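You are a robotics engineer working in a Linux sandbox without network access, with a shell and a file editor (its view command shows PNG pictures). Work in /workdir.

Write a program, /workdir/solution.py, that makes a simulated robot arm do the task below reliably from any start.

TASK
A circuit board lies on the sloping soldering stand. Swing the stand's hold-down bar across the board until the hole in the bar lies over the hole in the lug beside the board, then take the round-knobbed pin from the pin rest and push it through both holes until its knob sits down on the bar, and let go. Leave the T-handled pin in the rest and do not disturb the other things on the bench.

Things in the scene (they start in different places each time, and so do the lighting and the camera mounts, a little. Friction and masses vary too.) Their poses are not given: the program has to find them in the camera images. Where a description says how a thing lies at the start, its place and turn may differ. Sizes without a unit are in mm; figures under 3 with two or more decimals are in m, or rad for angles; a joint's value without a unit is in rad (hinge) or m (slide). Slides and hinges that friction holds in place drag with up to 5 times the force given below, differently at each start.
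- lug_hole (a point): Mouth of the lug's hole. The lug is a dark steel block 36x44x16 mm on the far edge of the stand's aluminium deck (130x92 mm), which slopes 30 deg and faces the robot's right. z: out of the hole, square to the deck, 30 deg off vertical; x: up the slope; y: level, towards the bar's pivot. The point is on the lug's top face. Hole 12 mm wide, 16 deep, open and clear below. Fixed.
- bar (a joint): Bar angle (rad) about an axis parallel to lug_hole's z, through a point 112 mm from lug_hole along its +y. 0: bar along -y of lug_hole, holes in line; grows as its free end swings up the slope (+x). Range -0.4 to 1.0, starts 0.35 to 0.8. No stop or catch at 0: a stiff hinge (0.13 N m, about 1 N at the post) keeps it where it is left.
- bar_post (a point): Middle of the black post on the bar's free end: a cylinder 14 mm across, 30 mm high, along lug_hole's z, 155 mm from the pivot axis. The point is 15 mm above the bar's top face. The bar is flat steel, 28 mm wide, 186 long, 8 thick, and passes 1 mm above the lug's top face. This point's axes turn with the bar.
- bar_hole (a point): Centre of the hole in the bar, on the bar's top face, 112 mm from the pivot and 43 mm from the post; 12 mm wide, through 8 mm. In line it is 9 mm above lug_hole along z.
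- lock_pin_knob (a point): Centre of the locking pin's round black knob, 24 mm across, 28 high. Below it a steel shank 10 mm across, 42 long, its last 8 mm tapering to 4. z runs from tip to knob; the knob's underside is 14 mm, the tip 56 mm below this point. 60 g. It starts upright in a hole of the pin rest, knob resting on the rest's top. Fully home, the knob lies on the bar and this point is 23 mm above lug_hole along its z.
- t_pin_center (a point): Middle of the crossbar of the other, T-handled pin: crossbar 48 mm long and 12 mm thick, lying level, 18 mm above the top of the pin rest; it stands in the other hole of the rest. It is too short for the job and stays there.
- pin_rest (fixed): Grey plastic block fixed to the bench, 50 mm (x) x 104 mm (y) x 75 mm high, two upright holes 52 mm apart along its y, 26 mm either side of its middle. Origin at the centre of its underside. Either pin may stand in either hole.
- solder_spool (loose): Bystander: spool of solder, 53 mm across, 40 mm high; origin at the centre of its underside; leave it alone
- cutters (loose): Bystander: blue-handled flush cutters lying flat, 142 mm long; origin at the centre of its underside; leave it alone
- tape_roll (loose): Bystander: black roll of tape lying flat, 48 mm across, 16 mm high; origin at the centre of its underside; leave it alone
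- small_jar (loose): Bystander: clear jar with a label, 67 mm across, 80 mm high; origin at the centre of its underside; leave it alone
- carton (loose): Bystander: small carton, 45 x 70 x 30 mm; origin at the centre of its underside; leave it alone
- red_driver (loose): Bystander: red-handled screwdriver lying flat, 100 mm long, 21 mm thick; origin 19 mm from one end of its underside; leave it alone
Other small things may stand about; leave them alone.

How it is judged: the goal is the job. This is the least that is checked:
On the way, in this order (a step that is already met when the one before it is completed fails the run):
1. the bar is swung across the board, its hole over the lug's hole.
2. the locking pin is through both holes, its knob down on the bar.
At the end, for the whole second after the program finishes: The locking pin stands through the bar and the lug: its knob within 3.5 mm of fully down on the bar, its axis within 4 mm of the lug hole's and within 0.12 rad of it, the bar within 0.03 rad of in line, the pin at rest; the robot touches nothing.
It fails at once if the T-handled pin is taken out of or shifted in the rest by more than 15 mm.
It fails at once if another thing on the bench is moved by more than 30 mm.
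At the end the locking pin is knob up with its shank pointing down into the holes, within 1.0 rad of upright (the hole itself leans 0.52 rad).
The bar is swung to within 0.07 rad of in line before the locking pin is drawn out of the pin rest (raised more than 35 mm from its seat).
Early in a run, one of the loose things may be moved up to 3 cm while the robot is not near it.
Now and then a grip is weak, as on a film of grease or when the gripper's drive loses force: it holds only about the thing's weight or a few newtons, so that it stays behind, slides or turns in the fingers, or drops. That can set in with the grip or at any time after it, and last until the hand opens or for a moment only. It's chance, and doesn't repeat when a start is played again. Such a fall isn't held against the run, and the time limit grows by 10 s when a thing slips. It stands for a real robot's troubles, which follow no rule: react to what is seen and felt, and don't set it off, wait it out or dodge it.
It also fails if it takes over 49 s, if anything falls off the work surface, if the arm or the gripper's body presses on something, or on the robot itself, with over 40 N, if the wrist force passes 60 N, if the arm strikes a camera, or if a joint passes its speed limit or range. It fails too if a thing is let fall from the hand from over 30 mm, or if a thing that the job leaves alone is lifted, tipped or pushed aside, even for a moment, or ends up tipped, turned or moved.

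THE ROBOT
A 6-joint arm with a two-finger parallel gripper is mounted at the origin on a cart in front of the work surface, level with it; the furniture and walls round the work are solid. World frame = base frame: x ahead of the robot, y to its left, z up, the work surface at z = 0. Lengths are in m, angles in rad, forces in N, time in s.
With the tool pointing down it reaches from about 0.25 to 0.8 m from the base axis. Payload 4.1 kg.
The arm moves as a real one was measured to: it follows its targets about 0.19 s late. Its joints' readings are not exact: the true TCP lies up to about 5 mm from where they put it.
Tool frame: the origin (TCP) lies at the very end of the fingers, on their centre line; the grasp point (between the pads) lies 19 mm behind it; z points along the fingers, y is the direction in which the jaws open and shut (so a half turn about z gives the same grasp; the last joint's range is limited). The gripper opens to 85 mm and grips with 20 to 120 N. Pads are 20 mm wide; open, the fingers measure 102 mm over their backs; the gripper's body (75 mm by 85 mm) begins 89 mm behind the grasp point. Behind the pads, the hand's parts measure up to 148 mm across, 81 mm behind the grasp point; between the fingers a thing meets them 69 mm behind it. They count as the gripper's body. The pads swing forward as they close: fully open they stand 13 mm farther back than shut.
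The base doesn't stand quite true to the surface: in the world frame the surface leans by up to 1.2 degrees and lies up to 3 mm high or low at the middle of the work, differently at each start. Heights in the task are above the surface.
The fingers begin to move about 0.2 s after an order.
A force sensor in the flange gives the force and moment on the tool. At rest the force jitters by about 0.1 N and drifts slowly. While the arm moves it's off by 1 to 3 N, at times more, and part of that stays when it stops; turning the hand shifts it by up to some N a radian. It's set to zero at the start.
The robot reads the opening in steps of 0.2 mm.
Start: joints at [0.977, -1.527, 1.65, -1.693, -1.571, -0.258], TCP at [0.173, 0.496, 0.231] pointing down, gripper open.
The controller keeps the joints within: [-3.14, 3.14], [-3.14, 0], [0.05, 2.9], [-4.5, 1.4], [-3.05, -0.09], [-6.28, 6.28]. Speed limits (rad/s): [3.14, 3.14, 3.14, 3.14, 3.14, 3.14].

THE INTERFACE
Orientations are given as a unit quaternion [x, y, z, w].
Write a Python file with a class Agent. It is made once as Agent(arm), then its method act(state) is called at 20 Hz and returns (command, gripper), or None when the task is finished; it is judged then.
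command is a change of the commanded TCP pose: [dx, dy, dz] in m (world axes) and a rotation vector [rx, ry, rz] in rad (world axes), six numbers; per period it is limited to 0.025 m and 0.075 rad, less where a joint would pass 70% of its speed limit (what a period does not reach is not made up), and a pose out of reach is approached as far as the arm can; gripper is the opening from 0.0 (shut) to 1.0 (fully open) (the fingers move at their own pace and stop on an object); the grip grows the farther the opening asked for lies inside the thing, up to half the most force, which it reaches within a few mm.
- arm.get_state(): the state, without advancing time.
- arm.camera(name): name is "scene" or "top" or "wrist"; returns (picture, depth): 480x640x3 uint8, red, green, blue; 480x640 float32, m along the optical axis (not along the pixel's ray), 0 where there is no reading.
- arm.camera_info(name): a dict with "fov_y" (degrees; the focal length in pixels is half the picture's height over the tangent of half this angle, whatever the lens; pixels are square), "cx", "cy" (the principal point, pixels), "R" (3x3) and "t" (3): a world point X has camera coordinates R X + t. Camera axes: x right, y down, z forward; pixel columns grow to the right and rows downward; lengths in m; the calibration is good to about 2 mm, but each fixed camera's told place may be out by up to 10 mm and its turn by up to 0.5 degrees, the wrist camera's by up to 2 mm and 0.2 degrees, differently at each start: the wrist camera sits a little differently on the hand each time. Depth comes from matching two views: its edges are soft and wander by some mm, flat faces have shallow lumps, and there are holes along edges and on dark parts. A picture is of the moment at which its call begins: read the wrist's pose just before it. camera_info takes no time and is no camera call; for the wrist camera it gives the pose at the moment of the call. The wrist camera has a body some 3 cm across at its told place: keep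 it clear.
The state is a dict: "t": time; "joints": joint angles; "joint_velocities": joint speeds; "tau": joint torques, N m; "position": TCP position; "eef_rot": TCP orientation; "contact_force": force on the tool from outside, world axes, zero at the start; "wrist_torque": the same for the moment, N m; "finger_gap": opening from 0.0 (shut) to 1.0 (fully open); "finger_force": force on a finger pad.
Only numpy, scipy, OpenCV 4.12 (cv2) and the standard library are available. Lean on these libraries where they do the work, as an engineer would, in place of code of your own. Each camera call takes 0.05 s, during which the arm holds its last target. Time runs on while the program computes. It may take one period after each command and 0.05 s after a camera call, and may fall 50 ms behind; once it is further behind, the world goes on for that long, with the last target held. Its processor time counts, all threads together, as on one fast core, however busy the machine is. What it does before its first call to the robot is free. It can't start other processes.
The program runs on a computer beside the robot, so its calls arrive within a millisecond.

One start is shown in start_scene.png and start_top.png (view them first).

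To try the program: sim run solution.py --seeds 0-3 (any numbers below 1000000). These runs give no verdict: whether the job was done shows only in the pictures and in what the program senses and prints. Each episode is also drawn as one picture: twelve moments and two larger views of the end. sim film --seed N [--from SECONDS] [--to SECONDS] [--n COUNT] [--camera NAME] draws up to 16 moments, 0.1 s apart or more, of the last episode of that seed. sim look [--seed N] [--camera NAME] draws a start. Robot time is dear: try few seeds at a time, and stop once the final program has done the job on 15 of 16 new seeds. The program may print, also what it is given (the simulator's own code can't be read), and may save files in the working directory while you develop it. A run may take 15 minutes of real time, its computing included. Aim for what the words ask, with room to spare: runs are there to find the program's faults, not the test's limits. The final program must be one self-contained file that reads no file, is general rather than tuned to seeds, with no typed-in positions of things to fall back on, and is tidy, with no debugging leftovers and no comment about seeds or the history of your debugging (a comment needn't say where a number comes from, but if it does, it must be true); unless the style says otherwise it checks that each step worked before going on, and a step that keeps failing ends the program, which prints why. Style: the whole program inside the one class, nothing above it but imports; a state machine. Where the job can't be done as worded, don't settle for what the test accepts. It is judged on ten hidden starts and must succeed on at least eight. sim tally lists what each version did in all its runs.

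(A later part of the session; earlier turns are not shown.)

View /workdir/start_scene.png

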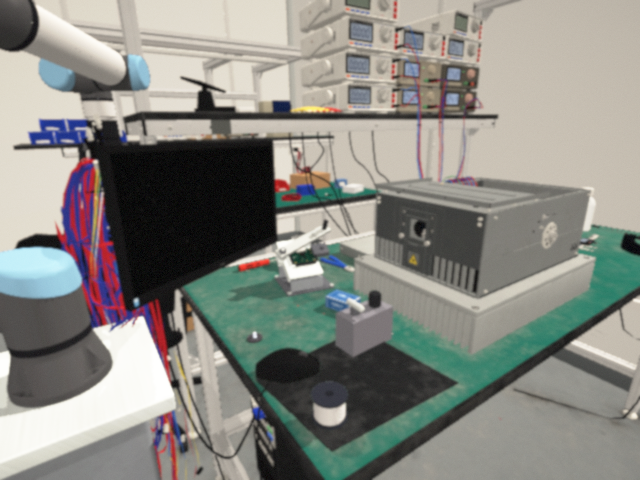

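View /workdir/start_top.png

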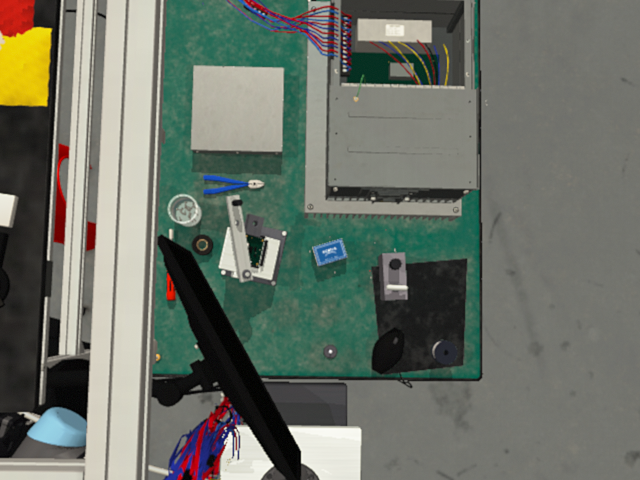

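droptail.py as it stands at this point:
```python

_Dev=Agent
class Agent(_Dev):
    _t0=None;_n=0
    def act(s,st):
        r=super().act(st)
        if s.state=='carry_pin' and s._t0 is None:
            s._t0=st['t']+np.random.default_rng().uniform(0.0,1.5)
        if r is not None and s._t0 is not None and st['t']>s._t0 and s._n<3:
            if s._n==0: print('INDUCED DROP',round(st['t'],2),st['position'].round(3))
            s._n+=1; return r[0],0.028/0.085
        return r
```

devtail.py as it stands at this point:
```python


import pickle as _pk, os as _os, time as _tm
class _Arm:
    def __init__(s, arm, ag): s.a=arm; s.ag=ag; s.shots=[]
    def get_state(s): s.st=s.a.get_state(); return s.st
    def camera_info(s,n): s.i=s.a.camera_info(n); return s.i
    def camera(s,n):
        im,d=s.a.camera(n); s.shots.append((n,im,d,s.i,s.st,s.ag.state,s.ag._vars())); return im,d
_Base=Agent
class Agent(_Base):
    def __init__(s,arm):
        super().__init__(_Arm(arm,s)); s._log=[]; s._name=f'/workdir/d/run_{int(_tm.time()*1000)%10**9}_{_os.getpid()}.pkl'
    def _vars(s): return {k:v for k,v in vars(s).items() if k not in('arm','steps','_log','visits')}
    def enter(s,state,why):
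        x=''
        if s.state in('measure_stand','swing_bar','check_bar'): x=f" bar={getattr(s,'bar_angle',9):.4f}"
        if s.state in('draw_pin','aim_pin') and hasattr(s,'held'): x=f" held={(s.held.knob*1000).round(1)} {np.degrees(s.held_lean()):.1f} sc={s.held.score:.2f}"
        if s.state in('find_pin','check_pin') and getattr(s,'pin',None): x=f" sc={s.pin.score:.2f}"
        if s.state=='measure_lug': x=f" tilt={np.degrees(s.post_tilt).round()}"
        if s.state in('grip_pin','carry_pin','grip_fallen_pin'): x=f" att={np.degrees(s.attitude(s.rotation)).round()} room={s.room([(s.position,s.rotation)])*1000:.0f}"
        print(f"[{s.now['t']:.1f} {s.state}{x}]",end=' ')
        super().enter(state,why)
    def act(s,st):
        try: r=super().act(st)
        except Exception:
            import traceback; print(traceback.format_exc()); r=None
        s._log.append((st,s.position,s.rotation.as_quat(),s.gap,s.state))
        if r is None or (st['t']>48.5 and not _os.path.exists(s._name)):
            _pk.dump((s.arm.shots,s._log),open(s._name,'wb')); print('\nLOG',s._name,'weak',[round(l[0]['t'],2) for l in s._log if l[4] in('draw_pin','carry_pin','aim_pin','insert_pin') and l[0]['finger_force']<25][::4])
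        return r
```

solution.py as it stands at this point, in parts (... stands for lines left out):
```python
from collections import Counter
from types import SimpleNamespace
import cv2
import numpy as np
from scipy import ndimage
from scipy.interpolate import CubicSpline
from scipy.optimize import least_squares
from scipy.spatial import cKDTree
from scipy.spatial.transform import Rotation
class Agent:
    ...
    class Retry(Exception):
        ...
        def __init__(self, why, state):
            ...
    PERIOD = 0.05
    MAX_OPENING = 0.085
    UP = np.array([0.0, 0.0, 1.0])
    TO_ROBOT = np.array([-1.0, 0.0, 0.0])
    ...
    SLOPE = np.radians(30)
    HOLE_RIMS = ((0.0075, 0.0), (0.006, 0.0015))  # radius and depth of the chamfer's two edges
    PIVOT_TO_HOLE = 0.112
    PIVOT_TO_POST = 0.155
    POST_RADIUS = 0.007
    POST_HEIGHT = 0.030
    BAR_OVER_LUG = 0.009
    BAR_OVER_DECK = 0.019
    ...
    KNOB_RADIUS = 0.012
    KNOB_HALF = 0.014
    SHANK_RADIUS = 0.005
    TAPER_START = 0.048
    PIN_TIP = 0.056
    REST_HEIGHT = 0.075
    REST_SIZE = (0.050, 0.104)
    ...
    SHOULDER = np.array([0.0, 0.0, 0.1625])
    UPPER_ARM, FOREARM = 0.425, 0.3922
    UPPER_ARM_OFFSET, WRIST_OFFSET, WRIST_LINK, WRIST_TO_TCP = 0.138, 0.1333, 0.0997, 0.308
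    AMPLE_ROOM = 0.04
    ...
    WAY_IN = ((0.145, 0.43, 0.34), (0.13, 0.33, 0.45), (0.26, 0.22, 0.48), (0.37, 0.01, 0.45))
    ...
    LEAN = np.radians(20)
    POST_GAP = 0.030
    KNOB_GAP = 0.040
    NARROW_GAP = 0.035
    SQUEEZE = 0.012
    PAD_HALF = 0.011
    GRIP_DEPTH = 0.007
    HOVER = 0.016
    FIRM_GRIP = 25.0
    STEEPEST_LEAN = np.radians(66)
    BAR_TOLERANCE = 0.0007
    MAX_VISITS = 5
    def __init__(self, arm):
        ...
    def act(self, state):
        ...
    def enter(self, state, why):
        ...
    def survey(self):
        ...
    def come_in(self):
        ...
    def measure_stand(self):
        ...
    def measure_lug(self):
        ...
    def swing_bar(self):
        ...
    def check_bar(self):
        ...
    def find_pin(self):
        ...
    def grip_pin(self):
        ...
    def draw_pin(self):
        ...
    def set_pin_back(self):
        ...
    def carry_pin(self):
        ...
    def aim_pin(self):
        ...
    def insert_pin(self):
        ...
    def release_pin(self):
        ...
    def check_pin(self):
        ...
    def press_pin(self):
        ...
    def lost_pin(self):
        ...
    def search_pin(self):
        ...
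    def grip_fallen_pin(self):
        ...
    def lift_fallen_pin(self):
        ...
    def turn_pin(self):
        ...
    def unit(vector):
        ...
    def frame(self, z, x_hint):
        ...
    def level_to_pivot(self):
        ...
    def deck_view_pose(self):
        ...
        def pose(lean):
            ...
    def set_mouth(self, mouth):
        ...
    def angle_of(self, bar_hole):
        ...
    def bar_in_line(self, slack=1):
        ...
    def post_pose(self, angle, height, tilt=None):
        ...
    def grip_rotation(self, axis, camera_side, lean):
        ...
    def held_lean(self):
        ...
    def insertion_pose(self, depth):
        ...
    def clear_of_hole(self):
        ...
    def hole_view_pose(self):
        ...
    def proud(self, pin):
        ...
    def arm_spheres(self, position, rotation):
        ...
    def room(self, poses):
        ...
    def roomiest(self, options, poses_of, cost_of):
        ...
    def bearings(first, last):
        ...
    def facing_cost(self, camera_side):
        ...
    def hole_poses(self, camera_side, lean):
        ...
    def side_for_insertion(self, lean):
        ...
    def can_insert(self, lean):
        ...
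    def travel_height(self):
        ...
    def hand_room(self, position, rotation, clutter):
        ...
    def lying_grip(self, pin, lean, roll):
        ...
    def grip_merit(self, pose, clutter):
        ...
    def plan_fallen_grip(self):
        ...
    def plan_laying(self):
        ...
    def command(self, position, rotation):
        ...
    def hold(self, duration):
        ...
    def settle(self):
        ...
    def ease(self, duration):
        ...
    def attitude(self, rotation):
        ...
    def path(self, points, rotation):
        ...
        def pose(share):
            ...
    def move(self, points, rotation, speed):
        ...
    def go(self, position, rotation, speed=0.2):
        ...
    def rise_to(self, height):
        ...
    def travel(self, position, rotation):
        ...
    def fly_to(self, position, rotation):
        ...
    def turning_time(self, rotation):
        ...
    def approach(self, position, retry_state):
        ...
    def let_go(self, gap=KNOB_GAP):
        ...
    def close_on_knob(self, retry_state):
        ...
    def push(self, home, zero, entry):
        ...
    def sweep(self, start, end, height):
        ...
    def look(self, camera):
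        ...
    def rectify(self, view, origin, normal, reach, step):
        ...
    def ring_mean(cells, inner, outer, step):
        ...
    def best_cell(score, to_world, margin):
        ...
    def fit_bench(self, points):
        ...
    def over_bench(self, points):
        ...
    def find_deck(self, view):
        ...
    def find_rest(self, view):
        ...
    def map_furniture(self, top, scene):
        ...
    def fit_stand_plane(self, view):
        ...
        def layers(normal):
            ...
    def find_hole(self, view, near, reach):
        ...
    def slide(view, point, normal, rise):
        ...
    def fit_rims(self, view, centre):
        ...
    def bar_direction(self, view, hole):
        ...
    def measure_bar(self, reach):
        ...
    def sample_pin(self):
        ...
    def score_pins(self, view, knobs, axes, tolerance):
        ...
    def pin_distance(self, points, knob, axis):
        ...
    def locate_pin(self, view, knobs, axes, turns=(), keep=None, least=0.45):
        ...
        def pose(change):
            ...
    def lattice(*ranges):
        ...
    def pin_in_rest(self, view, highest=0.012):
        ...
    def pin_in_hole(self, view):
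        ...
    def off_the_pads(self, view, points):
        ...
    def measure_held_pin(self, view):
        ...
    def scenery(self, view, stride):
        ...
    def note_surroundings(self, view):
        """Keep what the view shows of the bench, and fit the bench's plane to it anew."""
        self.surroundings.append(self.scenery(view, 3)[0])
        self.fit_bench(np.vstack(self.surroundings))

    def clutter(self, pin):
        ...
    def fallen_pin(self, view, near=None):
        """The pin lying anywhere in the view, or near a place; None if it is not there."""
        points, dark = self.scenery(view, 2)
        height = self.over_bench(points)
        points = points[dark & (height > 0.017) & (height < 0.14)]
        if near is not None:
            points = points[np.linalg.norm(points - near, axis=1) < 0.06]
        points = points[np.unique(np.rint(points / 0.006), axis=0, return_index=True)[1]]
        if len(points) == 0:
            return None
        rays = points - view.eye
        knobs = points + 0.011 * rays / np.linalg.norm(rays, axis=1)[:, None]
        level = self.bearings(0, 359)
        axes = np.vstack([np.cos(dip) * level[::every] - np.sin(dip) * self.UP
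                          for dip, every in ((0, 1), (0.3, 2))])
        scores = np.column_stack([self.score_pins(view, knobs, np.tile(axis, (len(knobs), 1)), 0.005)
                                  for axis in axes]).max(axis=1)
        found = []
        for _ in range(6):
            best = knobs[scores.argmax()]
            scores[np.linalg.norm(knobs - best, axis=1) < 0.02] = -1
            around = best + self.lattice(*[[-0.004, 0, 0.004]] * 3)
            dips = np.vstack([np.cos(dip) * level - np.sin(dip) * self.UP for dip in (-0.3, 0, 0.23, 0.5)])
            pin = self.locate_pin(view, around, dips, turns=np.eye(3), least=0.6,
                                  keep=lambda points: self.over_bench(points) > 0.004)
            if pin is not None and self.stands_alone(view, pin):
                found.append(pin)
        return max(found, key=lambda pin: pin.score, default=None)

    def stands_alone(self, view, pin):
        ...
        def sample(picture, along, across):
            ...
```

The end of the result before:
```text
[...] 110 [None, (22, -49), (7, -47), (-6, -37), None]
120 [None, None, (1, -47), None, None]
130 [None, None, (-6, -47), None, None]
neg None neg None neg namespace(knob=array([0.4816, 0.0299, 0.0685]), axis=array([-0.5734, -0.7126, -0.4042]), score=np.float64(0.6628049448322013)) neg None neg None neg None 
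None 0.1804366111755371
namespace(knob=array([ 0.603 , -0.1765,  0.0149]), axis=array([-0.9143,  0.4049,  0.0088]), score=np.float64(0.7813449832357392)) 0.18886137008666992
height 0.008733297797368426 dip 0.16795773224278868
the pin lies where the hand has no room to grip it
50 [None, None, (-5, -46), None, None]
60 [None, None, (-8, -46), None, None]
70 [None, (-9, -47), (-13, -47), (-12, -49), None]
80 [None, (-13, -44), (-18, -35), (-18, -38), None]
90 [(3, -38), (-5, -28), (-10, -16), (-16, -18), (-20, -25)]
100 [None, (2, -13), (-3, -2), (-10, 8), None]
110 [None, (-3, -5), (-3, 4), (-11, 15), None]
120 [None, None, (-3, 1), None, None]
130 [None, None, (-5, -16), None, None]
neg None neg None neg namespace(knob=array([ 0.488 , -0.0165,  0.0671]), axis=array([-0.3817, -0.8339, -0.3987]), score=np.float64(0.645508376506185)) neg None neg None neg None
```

```bash
cd /workdir; python3 - <<'E'
s=open('solution.py').read()
s=s.replace("self.fit_bench(np.vstack(self.surroundings))","self.fit_bench(self.surroundings[-1])").replace("least=0.6,","least=0.7,")
open('solution.py','w').write(s)
d=open('droptail.py').read().replace("uniform(0.0,1.5)","uniform(0.2,1.6)")
open('droptail.py','w').write(d)
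d=open('devtail.py').read().replace("'draw_pin','aim_pin') and","'draw_pin','aim_pin','lift_fallen_pin') and").replace("('find_pin','check_pin') and getattr(s,'pin',None): x=f\" sc={s.pin.score:.2f}\"","('find_pin','check_pin','search_pin') and getattr(s,'pin',None): x=f\" sc={s.pin.score:.2f}\"+(f' {s.pin.knob.round(3)} {s.pin.axis.round(2)}' if s.state=='search_pin' else '')")
open('devtail.py','w').write(d)
E
cat solution.py devtail.py droptail.py > drop.py; sim run drop.py --seeds 10-13
```

```text
seed 10: stopped at 49.00 s: out of time (49.0 s, 1.68 s of it while the program computed)
  peaks (forces smoothed over 0.04 s; joint_speed as a share of its limit): {'wrist_N': 5.77, 'joint_speed': 0.58}
  printed:
    [0.1 survey] [4.8 come_in] [5.2 measure_stand bar=0.5815] [6.4 measure_lug tilt=[0. 0.]] [11.3 swing_bar bar=-0.0009] [12.2 check_bar bar=-0.0005] [13.7 find_pin sc=0.68] The grip is weak (15 N).
    [17.4 grip_pin att=[ -3. -19. 170.] room=36] [18.8 draw_pin held=[-0.1 -1.1 -7. ] 19.8 sc=0.87] INDUCED DROP 19.0 [ 0.527 -0.211  0.164]
    19.4 s, carry_pin: the pin has left the fingers
    [19.4 carry_pin att=[ 15. -33. 171.] room=40] [19.9 lost_pin] 32.3 s, search_pin: the pin is not on the bench
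    [32.3 search_pin] 33.8 s, find_pin: no round knob in the rest
    [33.8 find_pin] 46.8 s, search_pin: the pin is not on the bench
    [46.8 search_pin] 47.3 s, check_pin: the pin is not in the hole
    [47.3 check_pin] 
    LOG /workdir/d/run_218306216_2104.pkl weak [19.25]
seed 11: stopped at 49.00 s: out of time (49.0 s, 0.88 s of it while the program computed)
  peaks (forces smoothed over 0.04 s; joint_speed as a share of its limit): {'wrist_N': 13.01, 'joint_speed': 0.56}
  printed:
    [0.1 survey] [4.9 come_in] [5.3 measure_stand bar=0.4179] [6.6 measure_lug tilt=[14.  0.]] [11.0 swing_bar bar=0.0013] [11.9 check_bar bar=0.0031] [13.5 find_pin sc=0.55] [15.9 grip_pin att=[-18. -10. 120.] room=21] [17.2 draw_pin held=[-0.2  1.  -6.5] 20.5 sc=0.78] INDUCED DROP 17.81 [ 0.564 -0.214  0.174]
    18.3 s, carry_pin: the pin has left the fingers
    [18.3 carry_pin att=[  7. -31. 154.] room=40] [18.8 lost_pin] [20.2 search_pin sc=0.79 [ 0.573 -0.098  0.01 ] [-0.62 -0.79 -0.02]] The grip is weak (3 N).
    [26.7 grip_fallen_pin att=[ -8.  -6. 231.] room=25] [28.5 lift_fallen_pin held=[-0.   1.  -6.7] 87.9 sc=0.76] [33.2 turn_pin] [36.5 grip_fallen_pin att=[-28.  16. 240.] room=36] [38.3 lift_fallen_pin held=[ 0.1  0.9 -5.4] 57.7 sc=0.82] [43.1 carry_pin att=[-28.   8.  58.] room=40] [44.8 aim_pin held=[ 0.2  0.9 -5.3] 57.7 sc=0.68] [48.5 insert_pin] 
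    LOG /workdir/d/run_218306116_2105.pkl weak [18.06]
seed 12: ran (49.16 s, 0.81 s of it while the program computed)
  peaks (forces smoothed over 0.04 s; joint_speed as a share of its limit): {'wrist_N': 16.24, 'joint_speed': 0.57}
  printed:
    [0.1 survey] [4.8 come_in] [5.2 measure_stand bar=0.5093] [6.5 measure_lug tilt=[0. 0.]] [11.2 swing_bar bar=0.0006] [12.1 check_bar bar=0.0002] [13.7 find_pin sc=0.70] [16.1 grip_pin att=[-13. -16. 140.] room=40] [17.4 draw_pin held=[-0.2 -0.1 -6.7] 19.9 sc=0.81] INDUCED DROP 17.85 [ 0.525 -0.19   0.175]
    18.3 s, carry_pin: the pin has left the fingers
    [18.3 carry_pin att=[ 13. -34. 164.] room=40] [18.8 lost_pin] [20.2 search_pin sc=0.77 [ 0.538 -0.063  0.016] [-0.37 -0.93 -0.02]] [25.7 grip_fallen_pin att=[-13.  -6. 248.] room=40] [27.4 lift_fallen_pin held=[-0.3 -0.1 -5.3] 80.0 sc=0.73] [32.1 turn_pin] [35.3 grip_fallen_pin att=[-28.  16. 240.] room=40] [37.0 lift_fallen_pin held=[-0.2  0.  -5. ] 57.6 sc=0.75] [42.0 carry_pin att=[-20.  18.  50.] room=40] [42.4 aim_pin held=[-0. -0. -5.] 57.7 sc=0.81] [46.2 insert_pin] [47.4 release_pin] Done: the knob is 0.0 mm off the bar.
    [47.8 check_pin sc=0.61] 
    LOG /workdir/d/run_218306090_2106.pkl weak [18.1]
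seed 13: ran (28.37 s, 1.07 s of it while the program computed)
  peaks (forces smoothed over 0.04 s; joint_speed as a share of its limit): {'wrist_N': 4.95, 'joint_speed': 0.57}
  printed:
    [0.1 survey] [5.2 come_in] [5.5 measure_stand bar=0.3853] [6.8 measure_lug tilt=[7. 0.]] [11.2 swing_bar bar=0.0006] [12.1 check_bar bar=-0.0000] [14.3 find_pin sc=0.69] [16.8 grip_pin att=[-10. -17. 150.] room=38] [18.1 draw_pin held=[-0.4  1.1 -6.9] 20.2 sc=0.84] INDUCED DROP 19.2 [ 0.601 -0.067  0.201]
    19.6 s, carry_pin: the pin has left the fingers
    [19.6 carry_pin att=[ 22. -37. 171.] room=40] [20.5 lost_pin] 20.9 s, check_pin: the pin is not in the hole
    [20.9 check_pin] [22.6 search_pin sc=0.78 [ 0.569 -0.011  0.014] [-0.41  0.91 -0.01]] 22.6 s, grip_fallen_pin: the pin lies where the hand has no room to grip it
    [22.6 grip_fallen_pin att=[  0.  -0. 180.] room=40] [23.7 search_pin sc=0.78 [ 0.569 -0.011  0.014] [-0.41  0.91 -0.02]] 23.7 s, grip_fallen_pin: the pin lies where the hand has no room to grip it
    [23.7 grip_fallen_pin att=[  0.  -0. 180.] room=40] [24.7 search_pin sc=0.77 [ 0.569 -0.011  0.014] [-0.41  0.91 -0.04]] 24.7 s, grip_fallen_pin: the pin lies where the hand has no room to grip it
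    [24.7 grip_fallen_pin att=[  0.  -0. 180.] room=40] [25.8 search_pin sc=0.80 [ 0.569 -0.012  0.014] [-0.41  0.91 -0.  ]] 25.8 s, grip_fallen_pin: the pin lies where the hand has no room to grip it
    [25.8 grip_fallen_pin att=[  0.  -0. 180.] room=40] [26.8 search_pin sc=0.78 [ 0.569 -0.011  0.013] [-0.41  0.91 -0.01]] 26.8 s, grip_fallen_pin: the pin lies where the hand has no room to grip it
    [26.8 grip_fallen_pin att=[  0.  -0. 180.] room=40] Giving up at step 'search_pin': the pin lies where the hand has no room to grip it
    
    LOG /workdir/d/run_218306119_2108.pkl weak [19.45]
seed 10 drawn, picture: /workdir/pics/film_20_10.png
seed 11 drawn, picture: /workdir/pics/film_20_11.png
seed 12 drawn, picture: /workdir/pics/film_20_12.png
seed 13 drawn, picture: /workdir/pics/film_20_13.png
4 run
```

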